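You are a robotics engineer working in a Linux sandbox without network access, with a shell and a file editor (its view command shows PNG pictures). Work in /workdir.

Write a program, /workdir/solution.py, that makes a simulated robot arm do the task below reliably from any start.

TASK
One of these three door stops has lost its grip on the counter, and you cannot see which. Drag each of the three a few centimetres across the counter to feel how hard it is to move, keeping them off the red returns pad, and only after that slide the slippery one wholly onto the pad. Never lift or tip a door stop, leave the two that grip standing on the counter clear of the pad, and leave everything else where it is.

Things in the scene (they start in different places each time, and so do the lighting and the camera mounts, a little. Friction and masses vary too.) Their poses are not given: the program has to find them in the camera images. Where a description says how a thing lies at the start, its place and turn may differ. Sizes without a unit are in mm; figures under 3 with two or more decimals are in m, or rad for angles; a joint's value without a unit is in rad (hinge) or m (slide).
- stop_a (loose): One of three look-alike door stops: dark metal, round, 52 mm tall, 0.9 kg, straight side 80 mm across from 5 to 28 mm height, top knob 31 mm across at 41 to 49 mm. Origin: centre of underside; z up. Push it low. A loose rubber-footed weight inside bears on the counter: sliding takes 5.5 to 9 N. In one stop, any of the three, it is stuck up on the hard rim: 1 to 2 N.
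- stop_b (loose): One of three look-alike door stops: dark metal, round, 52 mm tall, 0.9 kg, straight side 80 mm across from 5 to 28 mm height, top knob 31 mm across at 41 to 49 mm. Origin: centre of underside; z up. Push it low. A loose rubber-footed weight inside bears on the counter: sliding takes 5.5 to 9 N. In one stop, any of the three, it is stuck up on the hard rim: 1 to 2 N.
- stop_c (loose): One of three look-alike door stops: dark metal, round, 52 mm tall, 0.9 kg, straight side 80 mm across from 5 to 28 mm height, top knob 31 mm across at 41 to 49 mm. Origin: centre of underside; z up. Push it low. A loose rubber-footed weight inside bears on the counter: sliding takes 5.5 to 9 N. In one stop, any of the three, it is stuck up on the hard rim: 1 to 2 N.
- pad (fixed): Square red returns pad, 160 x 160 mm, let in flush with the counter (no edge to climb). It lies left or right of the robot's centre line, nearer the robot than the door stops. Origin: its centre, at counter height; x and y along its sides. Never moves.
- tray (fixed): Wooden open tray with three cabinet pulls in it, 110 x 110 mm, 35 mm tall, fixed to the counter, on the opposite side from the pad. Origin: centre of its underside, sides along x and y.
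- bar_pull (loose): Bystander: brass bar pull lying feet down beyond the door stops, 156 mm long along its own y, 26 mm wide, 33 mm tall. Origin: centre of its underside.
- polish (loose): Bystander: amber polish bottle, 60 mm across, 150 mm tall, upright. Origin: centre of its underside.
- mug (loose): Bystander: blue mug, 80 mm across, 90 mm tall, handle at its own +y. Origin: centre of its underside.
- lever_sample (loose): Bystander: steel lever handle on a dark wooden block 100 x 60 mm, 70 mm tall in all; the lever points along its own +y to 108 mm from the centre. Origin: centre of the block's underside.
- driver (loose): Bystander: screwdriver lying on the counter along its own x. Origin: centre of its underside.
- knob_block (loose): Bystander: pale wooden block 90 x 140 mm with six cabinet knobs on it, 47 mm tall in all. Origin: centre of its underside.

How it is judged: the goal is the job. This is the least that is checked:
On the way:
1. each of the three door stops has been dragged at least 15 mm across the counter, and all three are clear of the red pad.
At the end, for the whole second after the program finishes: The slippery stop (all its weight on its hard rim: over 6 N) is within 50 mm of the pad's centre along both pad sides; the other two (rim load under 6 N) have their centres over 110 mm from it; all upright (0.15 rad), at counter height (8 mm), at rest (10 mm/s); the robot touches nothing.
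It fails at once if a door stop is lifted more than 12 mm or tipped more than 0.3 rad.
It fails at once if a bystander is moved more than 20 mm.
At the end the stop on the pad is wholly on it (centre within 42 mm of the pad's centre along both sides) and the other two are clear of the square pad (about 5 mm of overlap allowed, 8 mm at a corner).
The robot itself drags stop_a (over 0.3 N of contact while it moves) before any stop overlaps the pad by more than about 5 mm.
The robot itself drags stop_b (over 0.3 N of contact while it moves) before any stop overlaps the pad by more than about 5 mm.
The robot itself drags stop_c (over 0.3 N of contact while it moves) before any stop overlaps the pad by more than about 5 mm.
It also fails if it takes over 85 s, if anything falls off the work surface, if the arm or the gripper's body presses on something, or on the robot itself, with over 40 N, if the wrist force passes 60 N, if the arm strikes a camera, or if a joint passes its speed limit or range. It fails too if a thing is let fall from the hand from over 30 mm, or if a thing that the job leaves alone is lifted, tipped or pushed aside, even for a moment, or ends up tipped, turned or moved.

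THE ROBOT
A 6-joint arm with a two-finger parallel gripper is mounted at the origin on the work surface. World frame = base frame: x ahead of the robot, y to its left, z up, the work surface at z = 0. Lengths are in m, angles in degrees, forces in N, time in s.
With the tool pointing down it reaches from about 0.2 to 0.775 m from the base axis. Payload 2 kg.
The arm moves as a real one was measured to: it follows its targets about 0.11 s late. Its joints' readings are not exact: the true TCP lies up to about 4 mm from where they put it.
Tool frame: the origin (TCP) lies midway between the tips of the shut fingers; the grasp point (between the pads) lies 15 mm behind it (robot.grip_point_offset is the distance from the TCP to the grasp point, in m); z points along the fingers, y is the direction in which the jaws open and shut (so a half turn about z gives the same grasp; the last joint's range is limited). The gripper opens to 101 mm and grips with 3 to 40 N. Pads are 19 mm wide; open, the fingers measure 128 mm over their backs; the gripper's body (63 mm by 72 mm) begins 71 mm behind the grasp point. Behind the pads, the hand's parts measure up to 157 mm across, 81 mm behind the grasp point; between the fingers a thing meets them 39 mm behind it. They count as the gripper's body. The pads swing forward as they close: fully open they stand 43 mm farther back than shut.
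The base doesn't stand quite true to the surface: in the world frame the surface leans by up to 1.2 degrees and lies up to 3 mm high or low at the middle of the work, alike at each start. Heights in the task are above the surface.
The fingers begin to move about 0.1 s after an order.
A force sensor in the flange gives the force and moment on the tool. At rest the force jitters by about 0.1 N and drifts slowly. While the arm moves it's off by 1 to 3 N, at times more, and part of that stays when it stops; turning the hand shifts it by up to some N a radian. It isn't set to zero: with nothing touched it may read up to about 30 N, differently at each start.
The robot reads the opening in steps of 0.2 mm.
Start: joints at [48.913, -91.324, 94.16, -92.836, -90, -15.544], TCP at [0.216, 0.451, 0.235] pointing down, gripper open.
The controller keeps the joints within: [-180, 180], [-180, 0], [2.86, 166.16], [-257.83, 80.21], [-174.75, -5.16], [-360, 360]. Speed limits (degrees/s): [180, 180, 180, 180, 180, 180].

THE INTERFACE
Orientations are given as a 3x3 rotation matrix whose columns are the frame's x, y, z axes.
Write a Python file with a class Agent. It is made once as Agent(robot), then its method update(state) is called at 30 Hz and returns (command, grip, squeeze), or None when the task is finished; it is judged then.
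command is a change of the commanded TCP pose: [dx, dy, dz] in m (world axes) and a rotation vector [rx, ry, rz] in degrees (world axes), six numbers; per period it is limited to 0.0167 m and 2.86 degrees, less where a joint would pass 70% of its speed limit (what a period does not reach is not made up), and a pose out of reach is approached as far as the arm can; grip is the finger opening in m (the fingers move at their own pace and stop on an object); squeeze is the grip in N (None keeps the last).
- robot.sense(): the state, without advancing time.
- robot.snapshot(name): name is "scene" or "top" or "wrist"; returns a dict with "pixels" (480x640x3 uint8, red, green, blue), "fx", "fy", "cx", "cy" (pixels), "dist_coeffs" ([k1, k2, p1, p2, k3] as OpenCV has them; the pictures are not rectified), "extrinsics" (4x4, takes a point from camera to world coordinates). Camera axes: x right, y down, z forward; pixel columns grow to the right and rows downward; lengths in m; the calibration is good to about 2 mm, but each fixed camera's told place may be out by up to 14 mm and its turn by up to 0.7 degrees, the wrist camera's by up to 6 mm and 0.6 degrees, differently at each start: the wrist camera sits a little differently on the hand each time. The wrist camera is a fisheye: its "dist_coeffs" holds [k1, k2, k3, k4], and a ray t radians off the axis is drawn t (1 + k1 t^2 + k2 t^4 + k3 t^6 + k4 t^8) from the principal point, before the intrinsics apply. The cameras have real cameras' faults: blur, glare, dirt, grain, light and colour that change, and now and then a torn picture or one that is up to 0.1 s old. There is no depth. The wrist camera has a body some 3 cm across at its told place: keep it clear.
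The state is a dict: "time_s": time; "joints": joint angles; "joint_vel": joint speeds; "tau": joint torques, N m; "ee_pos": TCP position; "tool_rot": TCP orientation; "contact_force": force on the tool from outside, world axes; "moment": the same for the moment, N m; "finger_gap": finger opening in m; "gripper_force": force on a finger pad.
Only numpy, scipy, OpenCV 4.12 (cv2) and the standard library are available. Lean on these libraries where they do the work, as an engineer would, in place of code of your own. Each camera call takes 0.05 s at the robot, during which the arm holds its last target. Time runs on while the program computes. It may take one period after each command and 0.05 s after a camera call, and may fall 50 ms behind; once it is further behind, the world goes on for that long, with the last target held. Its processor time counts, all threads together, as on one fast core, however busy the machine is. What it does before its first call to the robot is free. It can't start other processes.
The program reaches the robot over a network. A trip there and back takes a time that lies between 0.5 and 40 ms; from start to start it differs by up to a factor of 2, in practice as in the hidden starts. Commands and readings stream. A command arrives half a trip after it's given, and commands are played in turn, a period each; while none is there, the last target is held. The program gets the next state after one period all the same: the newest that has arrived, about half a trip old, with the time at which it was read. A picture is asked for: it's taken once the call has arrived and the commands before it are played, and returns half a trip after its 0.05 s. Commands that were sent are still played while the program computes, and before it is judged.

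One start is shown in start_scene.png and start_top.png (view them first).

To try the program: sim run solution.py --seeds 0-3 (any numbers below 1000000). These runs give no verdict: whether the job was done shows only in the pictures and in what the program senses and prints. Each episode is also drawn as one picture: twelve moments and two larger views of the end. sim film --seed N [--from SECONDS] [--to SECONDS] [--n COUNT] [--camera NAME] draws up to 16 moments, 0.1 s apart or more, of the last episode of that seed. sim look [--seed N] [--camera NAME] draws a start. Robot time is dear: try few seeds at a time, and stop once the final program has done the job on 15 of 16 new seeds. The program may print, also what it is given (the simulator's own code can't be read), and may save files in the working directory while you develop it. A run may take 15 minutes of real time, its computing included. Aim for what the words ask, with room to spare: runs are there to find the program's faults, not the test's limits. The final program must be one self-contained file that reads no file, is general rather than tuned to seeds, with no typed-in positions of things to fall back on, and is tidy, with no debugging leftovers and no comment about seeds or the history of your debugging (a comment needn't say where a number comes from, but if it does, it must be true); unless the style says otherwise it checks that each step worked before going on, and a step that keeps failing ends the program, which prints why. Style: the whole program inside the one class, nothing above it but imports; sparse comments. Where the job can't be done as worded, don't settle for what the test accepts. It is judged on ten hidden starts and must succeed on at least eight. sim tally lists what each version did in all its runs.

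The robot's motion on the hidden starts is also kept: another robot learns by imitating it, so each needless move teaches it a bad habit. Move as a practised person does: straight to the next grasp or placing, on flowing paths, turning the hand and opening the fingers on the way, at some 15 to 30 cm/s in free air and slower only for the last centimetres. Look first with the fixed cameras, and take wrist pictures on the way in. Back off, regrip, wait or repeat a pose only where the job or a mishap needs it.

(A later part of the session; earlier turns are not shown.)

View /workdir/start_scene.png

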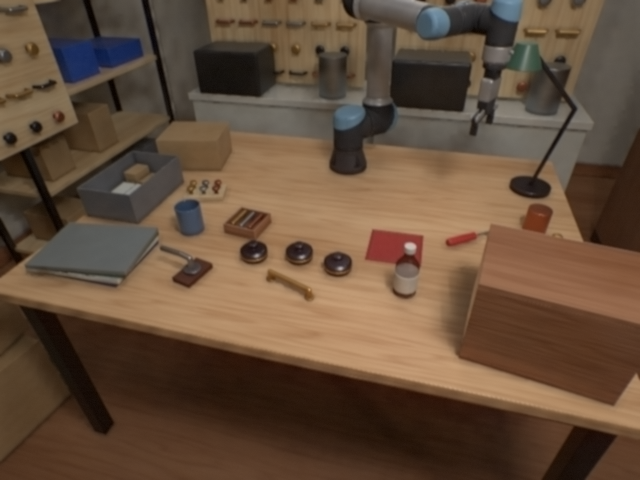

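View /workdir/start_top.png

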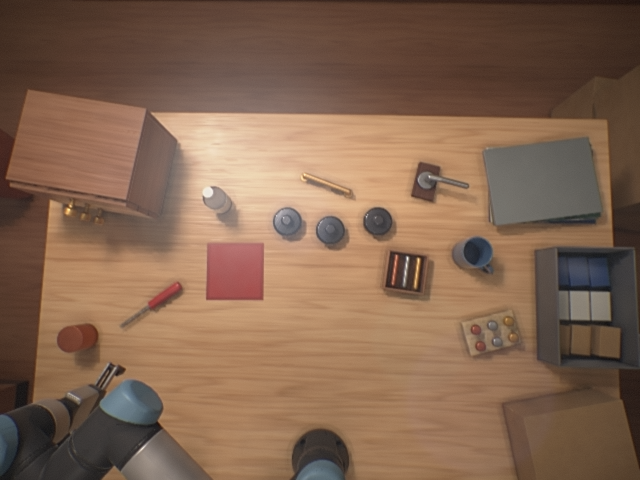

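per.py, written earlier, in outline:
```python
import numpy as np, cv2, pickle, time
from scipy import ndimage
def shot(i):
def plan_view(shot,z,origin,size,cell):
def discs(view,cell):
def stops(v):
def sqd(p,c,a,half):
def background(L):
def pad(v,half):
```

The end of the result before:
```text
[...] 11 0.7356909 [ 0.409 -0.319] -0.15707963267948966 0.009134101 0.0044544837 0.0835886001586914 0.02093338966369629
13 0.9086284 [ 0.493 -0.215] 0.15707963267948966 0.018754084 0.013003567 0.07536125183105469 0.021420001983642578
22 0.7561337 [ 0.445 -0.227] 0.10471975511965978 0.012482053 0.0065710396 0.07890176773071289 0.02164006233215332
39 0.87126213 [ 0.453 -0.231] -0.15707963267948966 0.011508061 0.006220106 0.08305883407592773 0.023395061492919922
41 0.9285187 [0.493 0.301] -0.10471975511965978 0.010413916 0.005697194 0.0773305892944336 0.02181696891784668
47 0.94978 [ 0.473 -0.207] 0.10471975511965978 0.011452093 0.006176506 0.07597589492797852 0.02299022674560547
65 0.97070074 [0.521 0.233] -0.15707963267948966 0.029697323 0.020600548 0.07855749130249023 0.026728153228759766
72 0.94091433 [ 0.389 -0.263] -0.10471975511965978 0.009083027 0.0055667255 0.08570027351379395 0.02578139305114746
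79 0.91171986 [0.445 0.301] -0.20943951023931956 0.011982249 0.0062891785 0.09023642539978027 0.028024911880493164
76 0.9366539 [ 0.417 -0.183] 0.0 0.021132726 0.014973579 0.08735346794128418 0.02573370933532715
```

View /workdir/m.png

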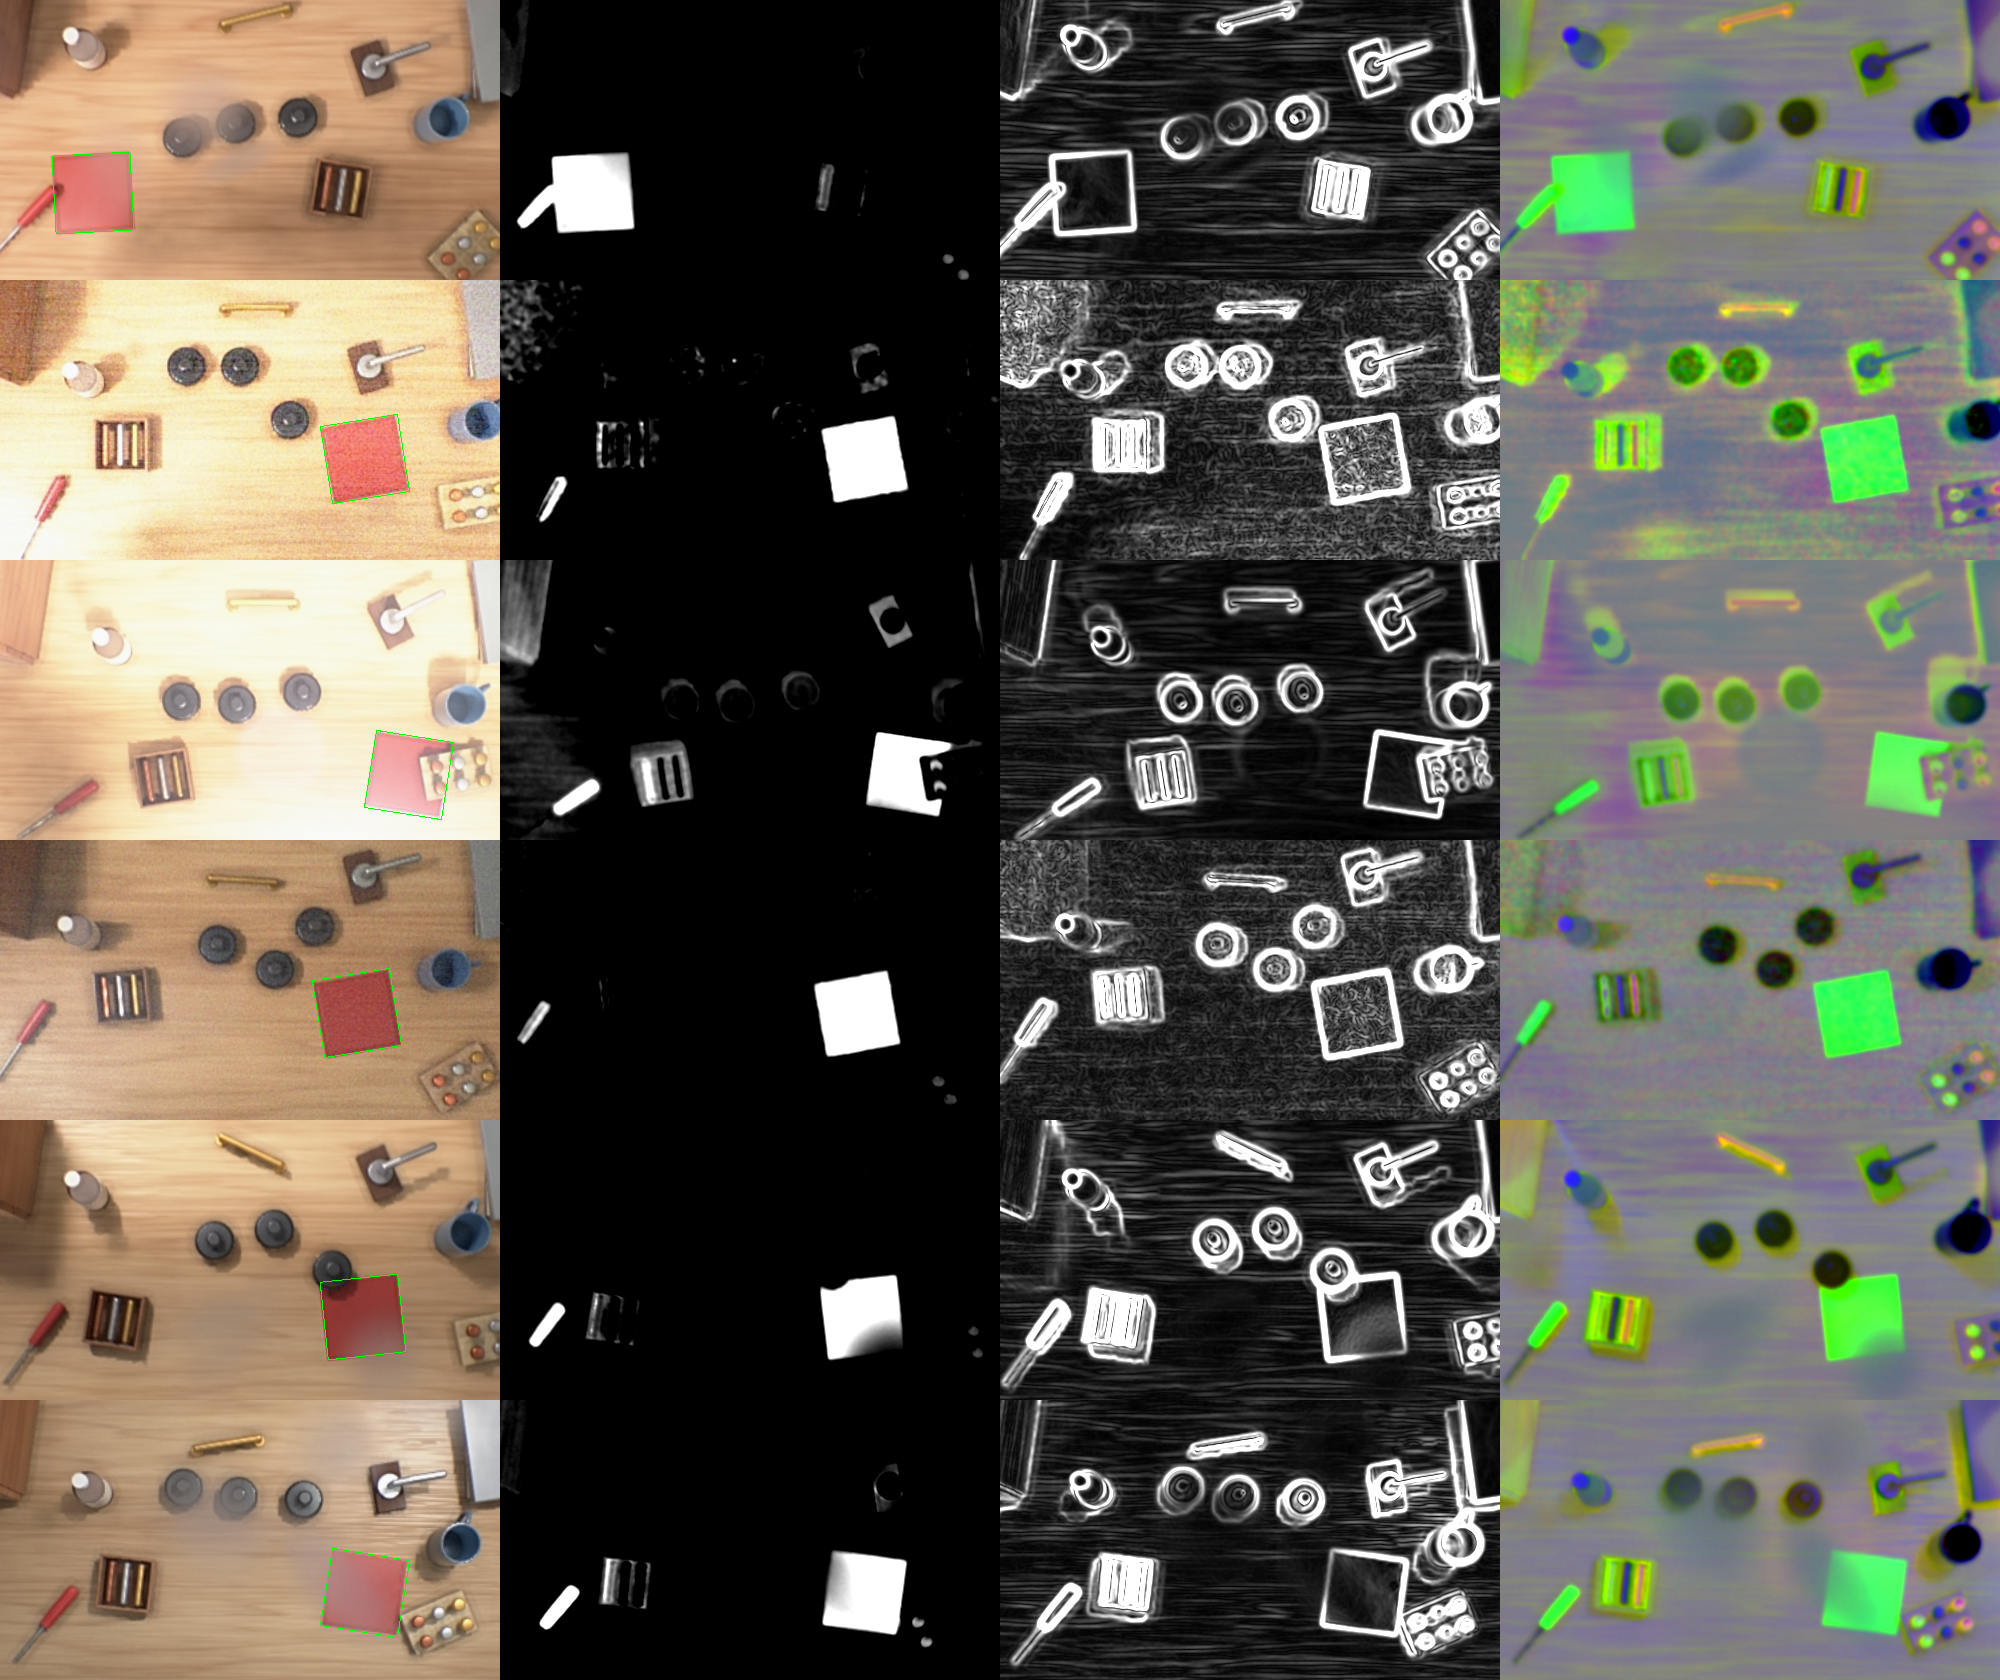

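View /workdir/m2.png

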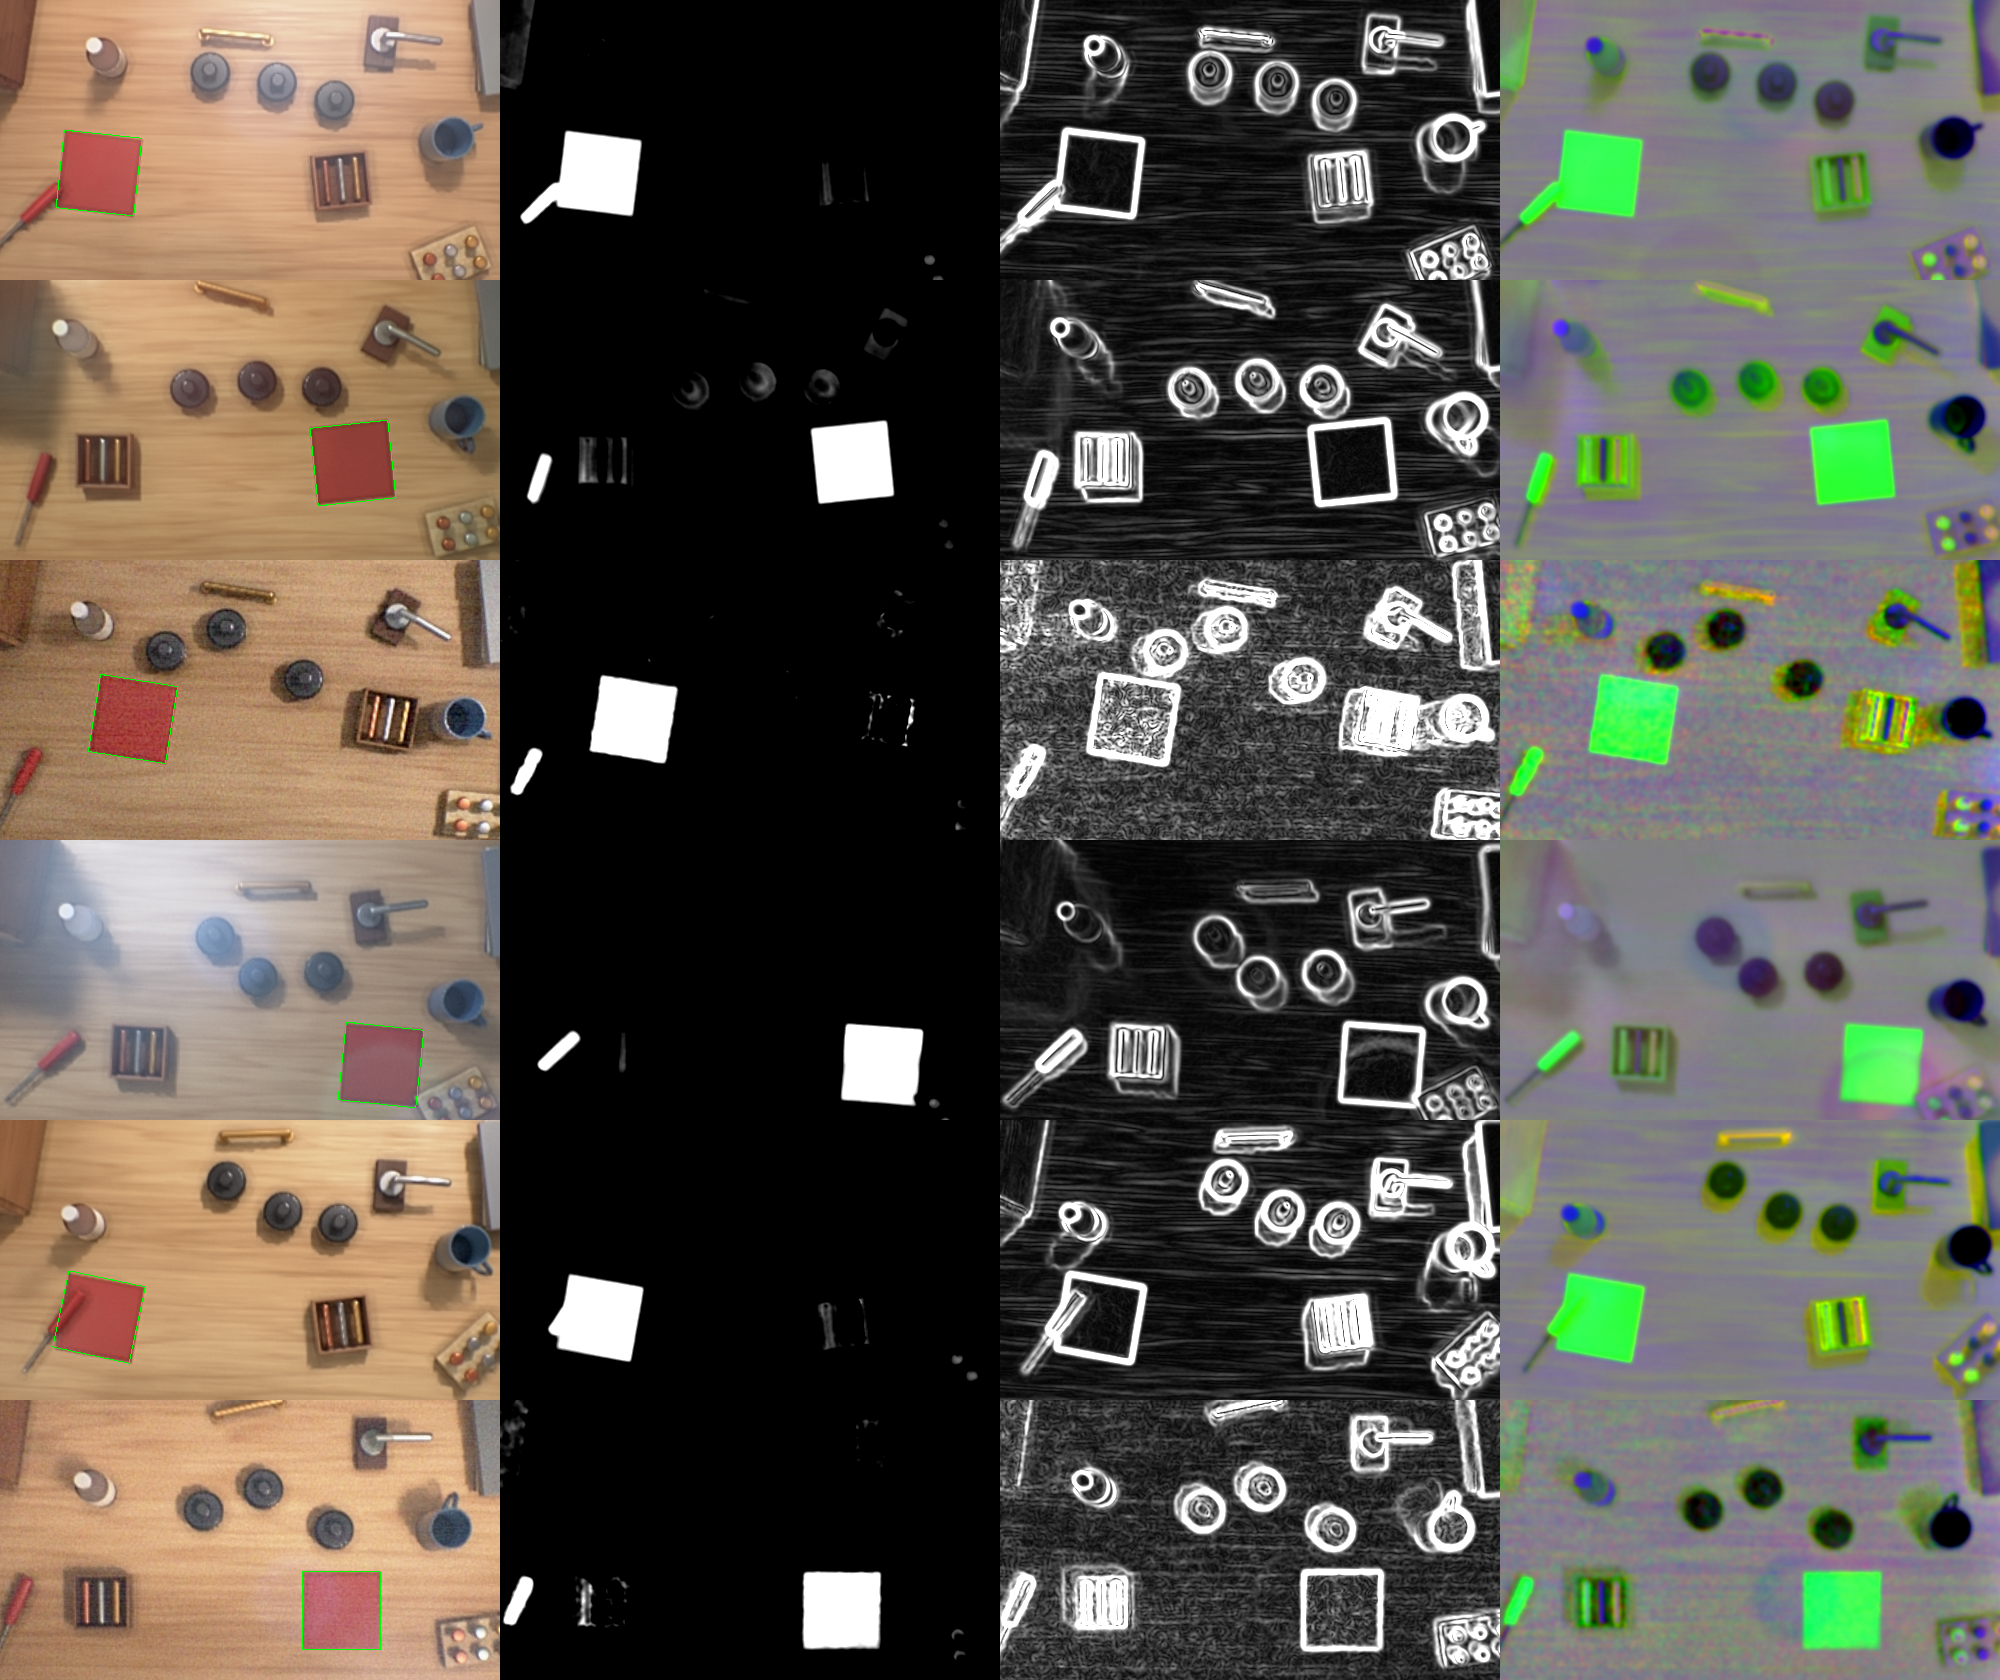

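```bash
cd /workdir; cat >> per.py <<'E'
def disc(r):
    n=2*int(round(r/CELL))+1
    return cv2.getStructuringElement(cv2.MORPH_ELLIPSE,(n,n))
def dist(m): return cv2.distanceTransform(np.uint8(m==0),cv2.DIST_L2,5)*CELL
def clutter(v,st,c,a,half):
    r,g,b=np.moveaxis(cv2.GaussianBlur(np.log(v+40),(0,0),1.3),-1,0)
    gx,gy=np.gradient(np.dstack([(r+g+b)/3,2*(r-g),2*(g-b)]),axis=(0,1))
    e=np.sqrt((gx**2+gy**2).sum(-1)); e/=np.median(e)
    loc=cv2.medianBlur(np.uint8(np.clip(e*50,40,110)),61)/50
    e=e/loc
    ds=np.min([np.linalg.norm(XY-p,axis=-1) for p in st],0)
    e[(ds<.047)|(np.abs(sqd(XY,c,a,half))<.009)]=0
    lab,n=ndimage.label((e>3.2)&(ds>.078))
    idx=np.arange(n+1)
    strong=np.bincount(lab[e>5],minlength=n+1); strong[0]=0
    core=(strong>=20)[lab]
    m=np.uint8(core|((e>3.2)&(ds<=.078)&(dist(core)<.02)))
    m=cv2.morphologyEx(m,cv2.MORPH_CLOSE,disc(.014))
    m=np.uint8(ndimage.binary_fill_holes(m)); m[ds<.044]=0
    m=cv2.erode(m,disc(.002))
    bulky=cv2.morphologyEx(m,cv2.MORPH_OPEN,disc(.026))
    return m,bulky
E
cat > v1.py <<'E'
from per import *
import sys
ims=[]
for i in range(int(sys.argv[1]),int(sys.argv[2])):
    v=plan_view(shot(i),.028,ORG,SIZE,CELL); (s,c,a),red=pad(v,.078); st=stops(v); m,b=clutter(v,st,c,a,.078)
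    im=v[...,::-1].astype(np.uint8).copy(); im[np.abs(sqd(XY,c,a,.078))<.001]=(0,255,0)
    cv2.drawContours(im,cv2.findContours(m,cv2.RETR_LIST,1)[0],-1,(255,0,0),1)
    cv2.drawContours(im,cv2.findContours(b,cv2.RETR_LIST,1)[0],-1,(255,0,255),1)
    for p in st: cv2.circle(im,tuple(int(x) for x in np.round((p-ORG)/CELL)[::-1]),20,(0,255,0))
    im=im[::-1,::-1][20:300,50:550].copy(); cv2.putText(im,str(i),(3,15),0,.6,(0,0,0),2); ims.append(im)
cv2.imwrite(sys.argv[3],np.vstack([np.hstack(ims[i:i+4]) for i in range(0,len(ims),4)]))
E
python3 v1.py 0 28 m.png; python3 v1.py 52 80 m2.png
```

View /workdir/m.png

View /workdir/m2.png

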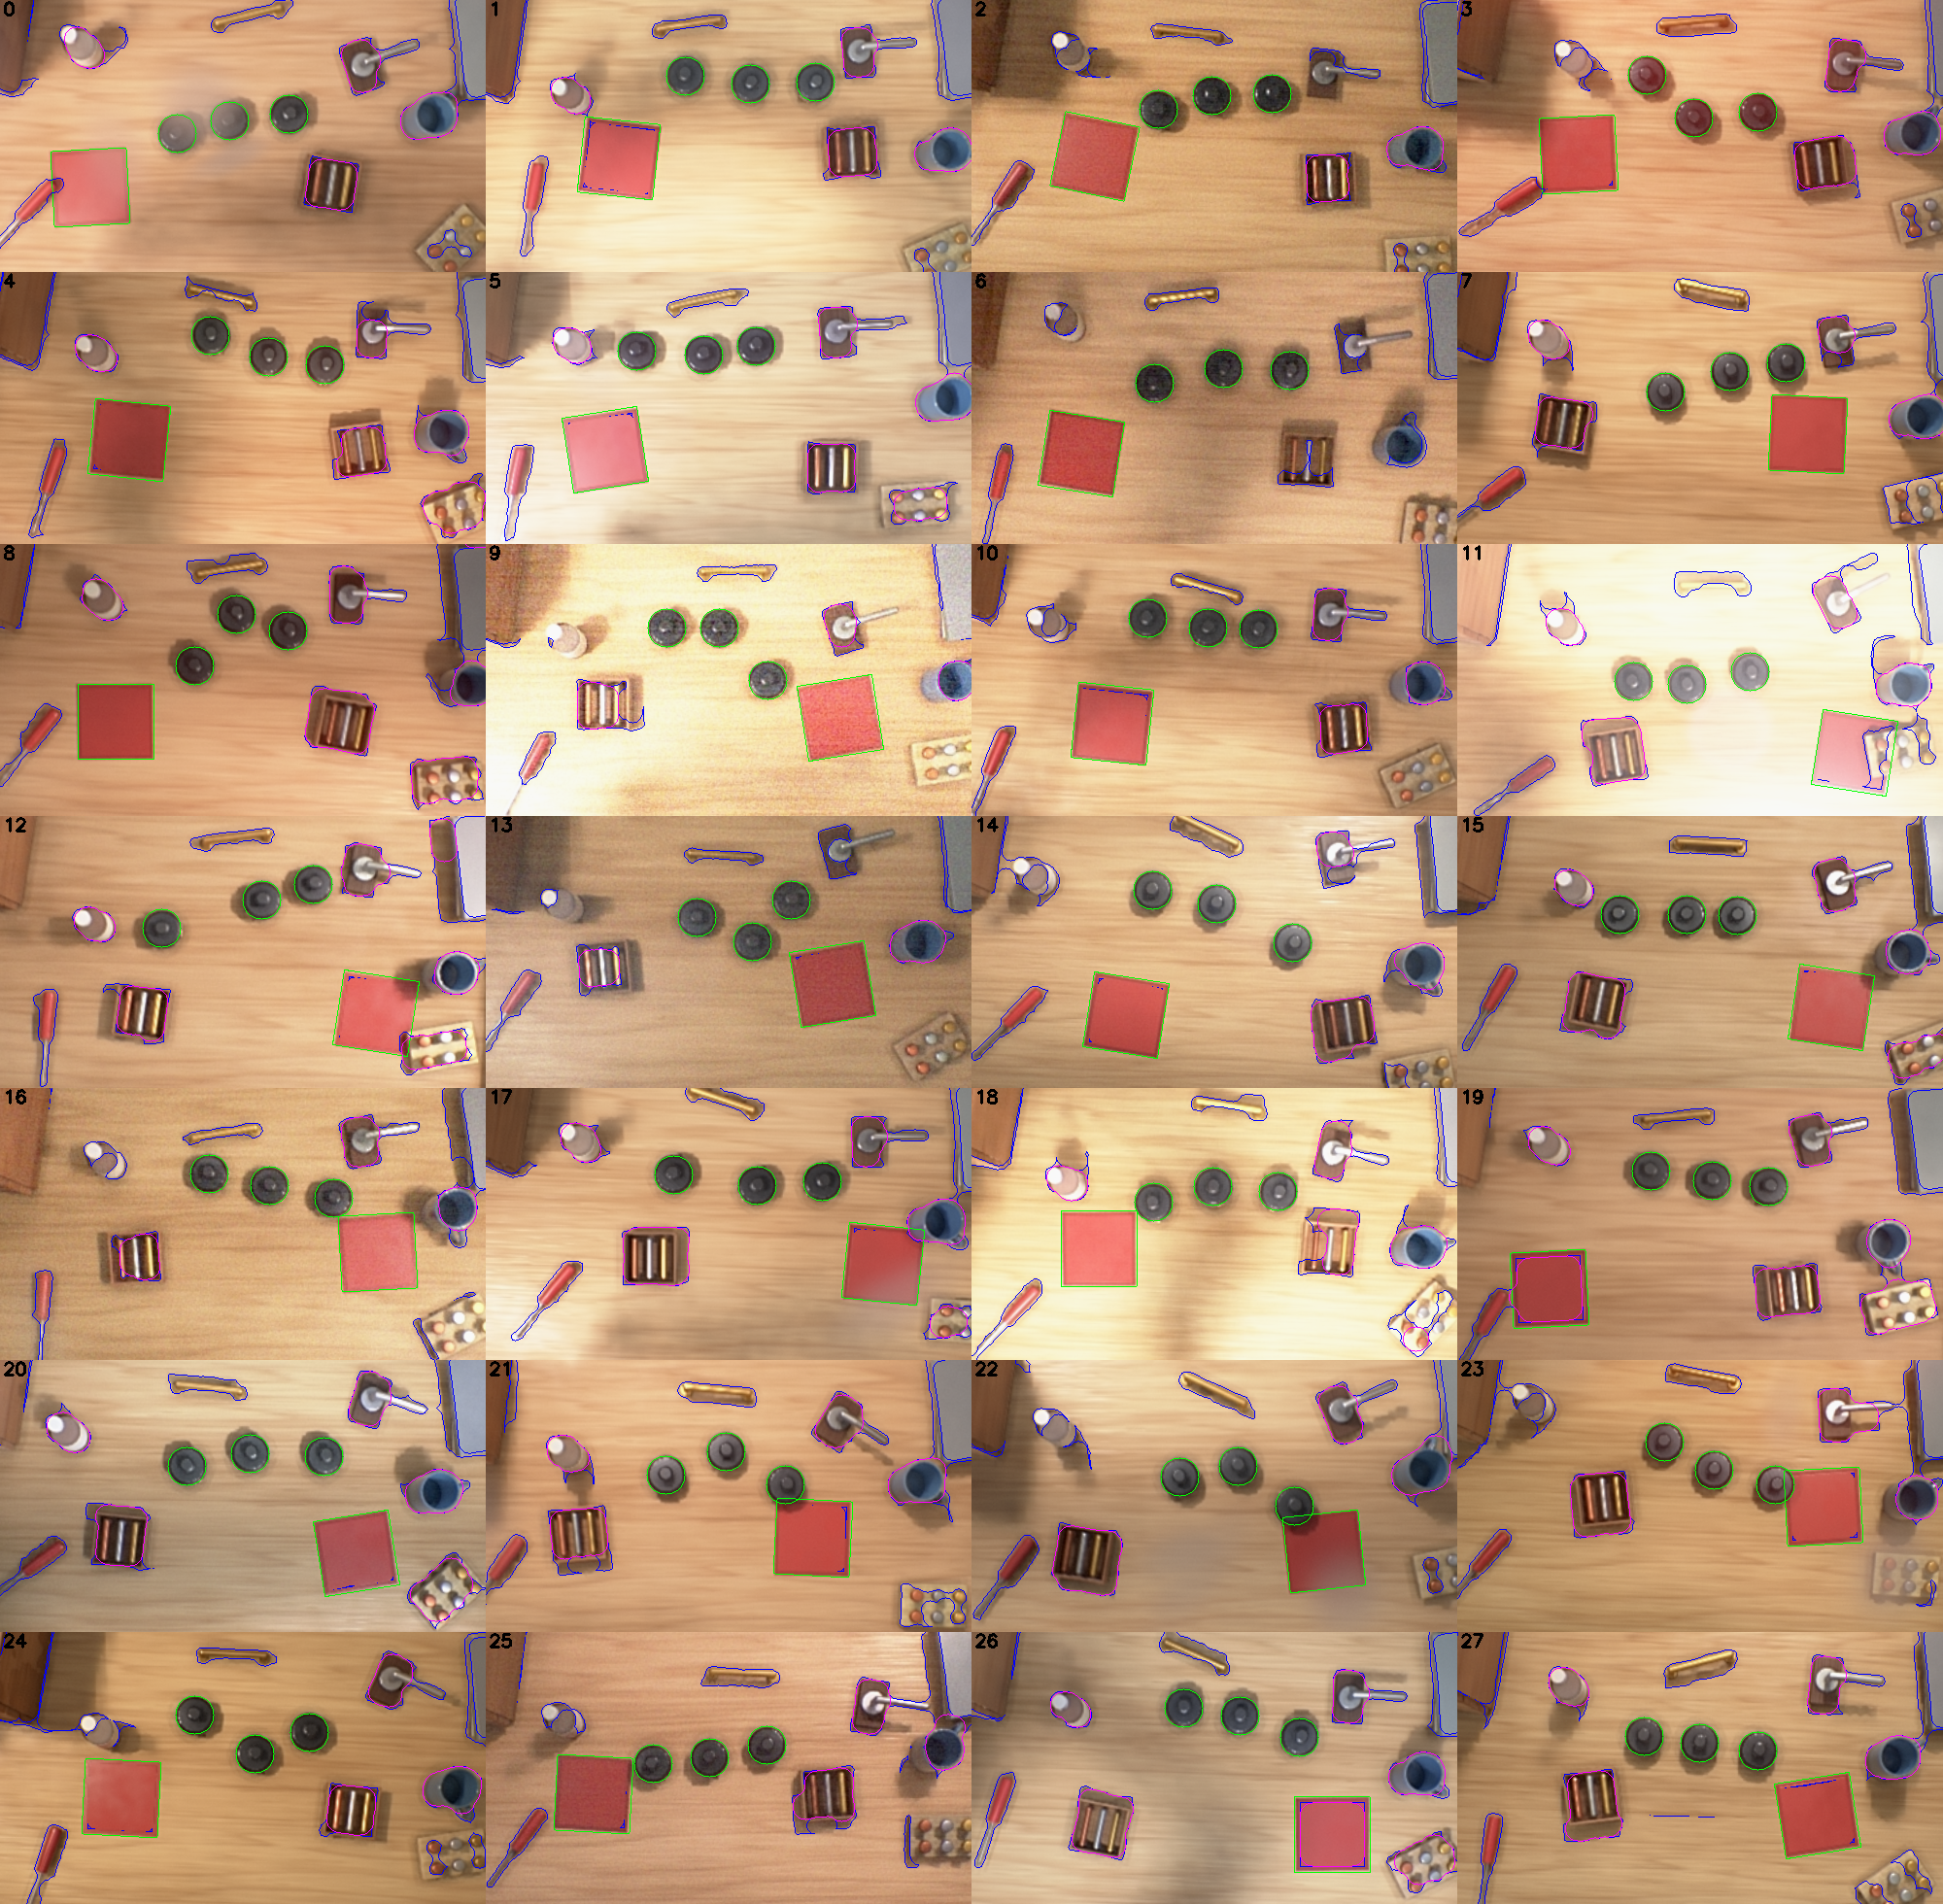

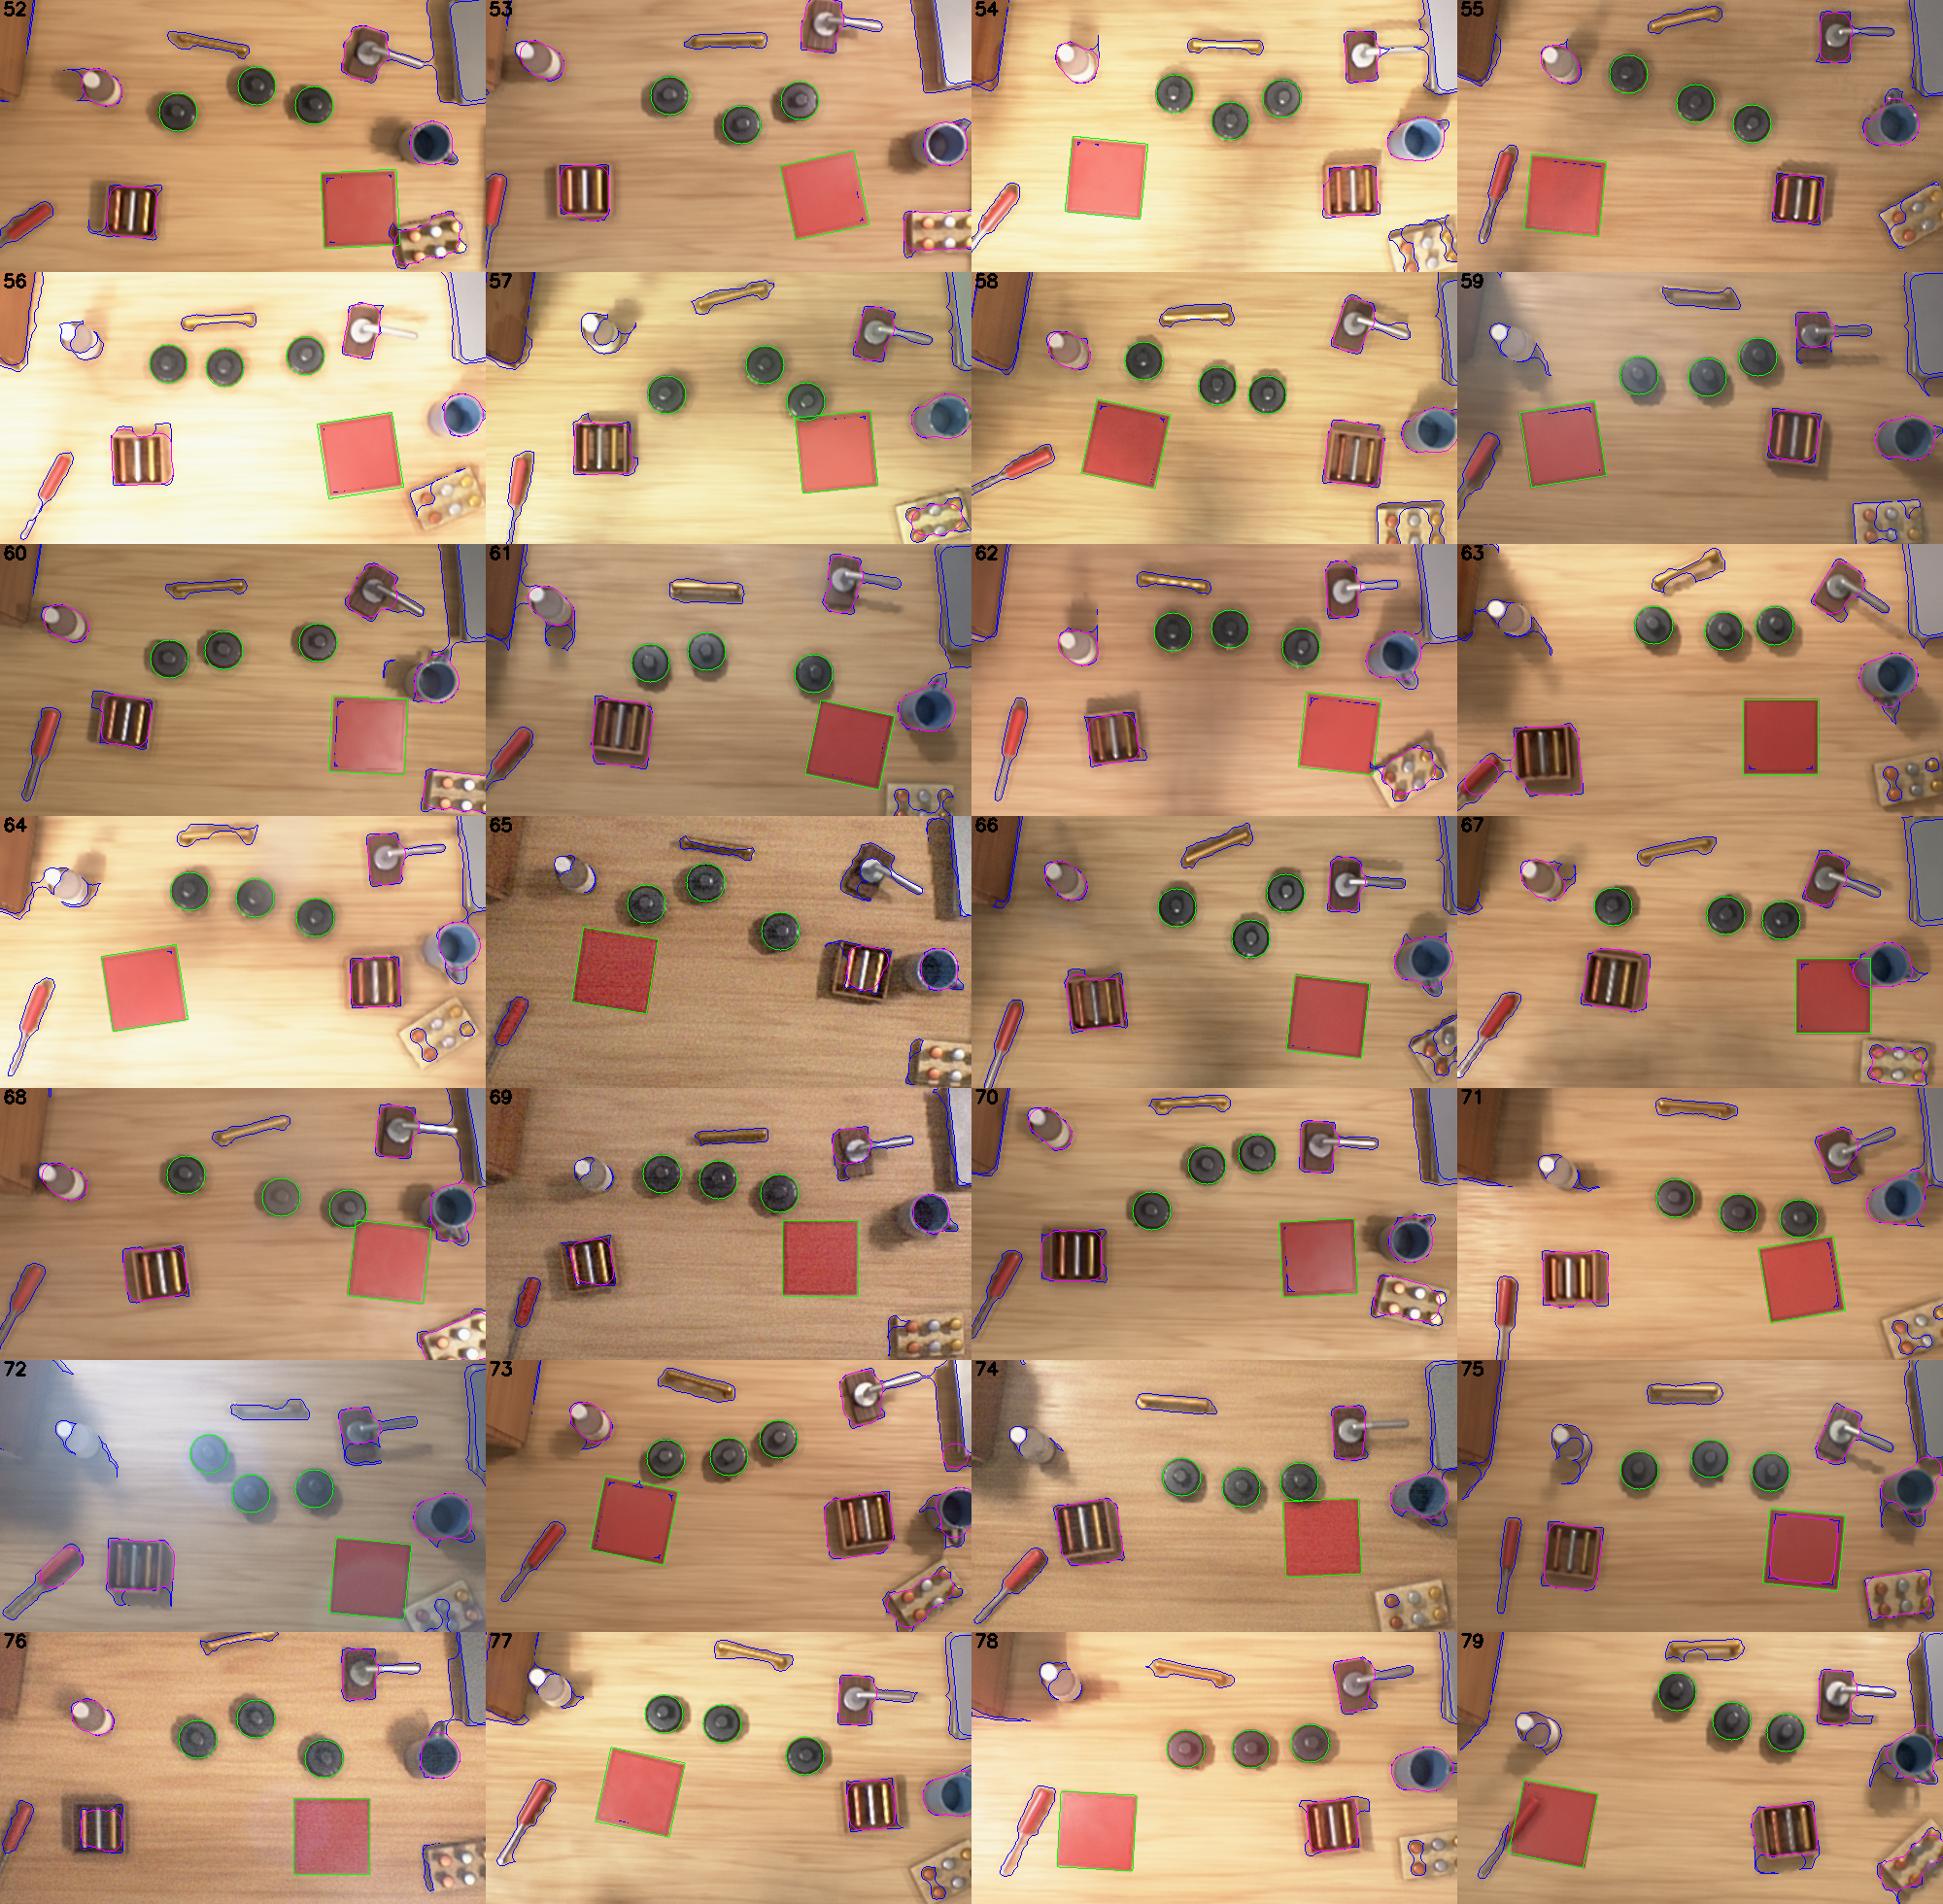

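```bash
cd /workdir; cat >> per.py <<'E'
def clutter(v,st,c,a,half):
    L=np.log(v+50)
    L=cv2.GaussianBlur(L,(0,0),1.4)-cv2.GaussianBlur(L,(0,0),6)
    G=np.dstack(np.gradient(L,axis=(0,1)))
    dp=sqd(XY,c,a,half)
    ds=np.min([np.linalg.norm(XY-p,axis=-1) for p in st],0)
    e=np.zeros(SIZE,np.float32)
    for region in (dp>.009,dp<-.016):
        g=G[region]; s=g[::max(1,len(g)//8000)]; W=np.eye(6,dtype=np.float32)
        for k in range(3):
            d=np.linalg.norm(s@W,axis=1); q=s[d<np.percentile(d,60)]
            W=np.linalg.cholesky(np.linalg.inv(q.T@q/len(q)+FLOOR**2*np.eye(6))).astype(np.float32)
        e[region]=np.linalg.norm(g@W,axis=1)
    e[ds<.047]=0
    return e,ds
FLOOR=.002
E
cat > v2.py <<'E'
from per import *
ims=[]
for i in [0,6,9,10,11,13,22,23,27,39,41,47,65,69,72,74,75,79,76,19]:
    v=plan_view(shot(i),.028,ORG,SIZE,CELL); (s,c,a),red=pad(v,.078); st=stops(v); e,ds=clutter(v,st,c,a,.078)
    im=cv2.applyColorMap(np.uint8(np.clip(e/16*255,0,255)),cv2.COLORMAP_JET)
    im=im[::-1,::-1][20:300,50:550].copy(); cv2.putText(im,str(i),(3,15),0,.6,(255,255,255),2); ims.append(im)
cv2.imwrite('m.png',np.vstack([np.hstack(ims[i:i+4]) for i in range(0,len(ims),4)]))
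E
python3 v2.py
```

View /workdir/m.png

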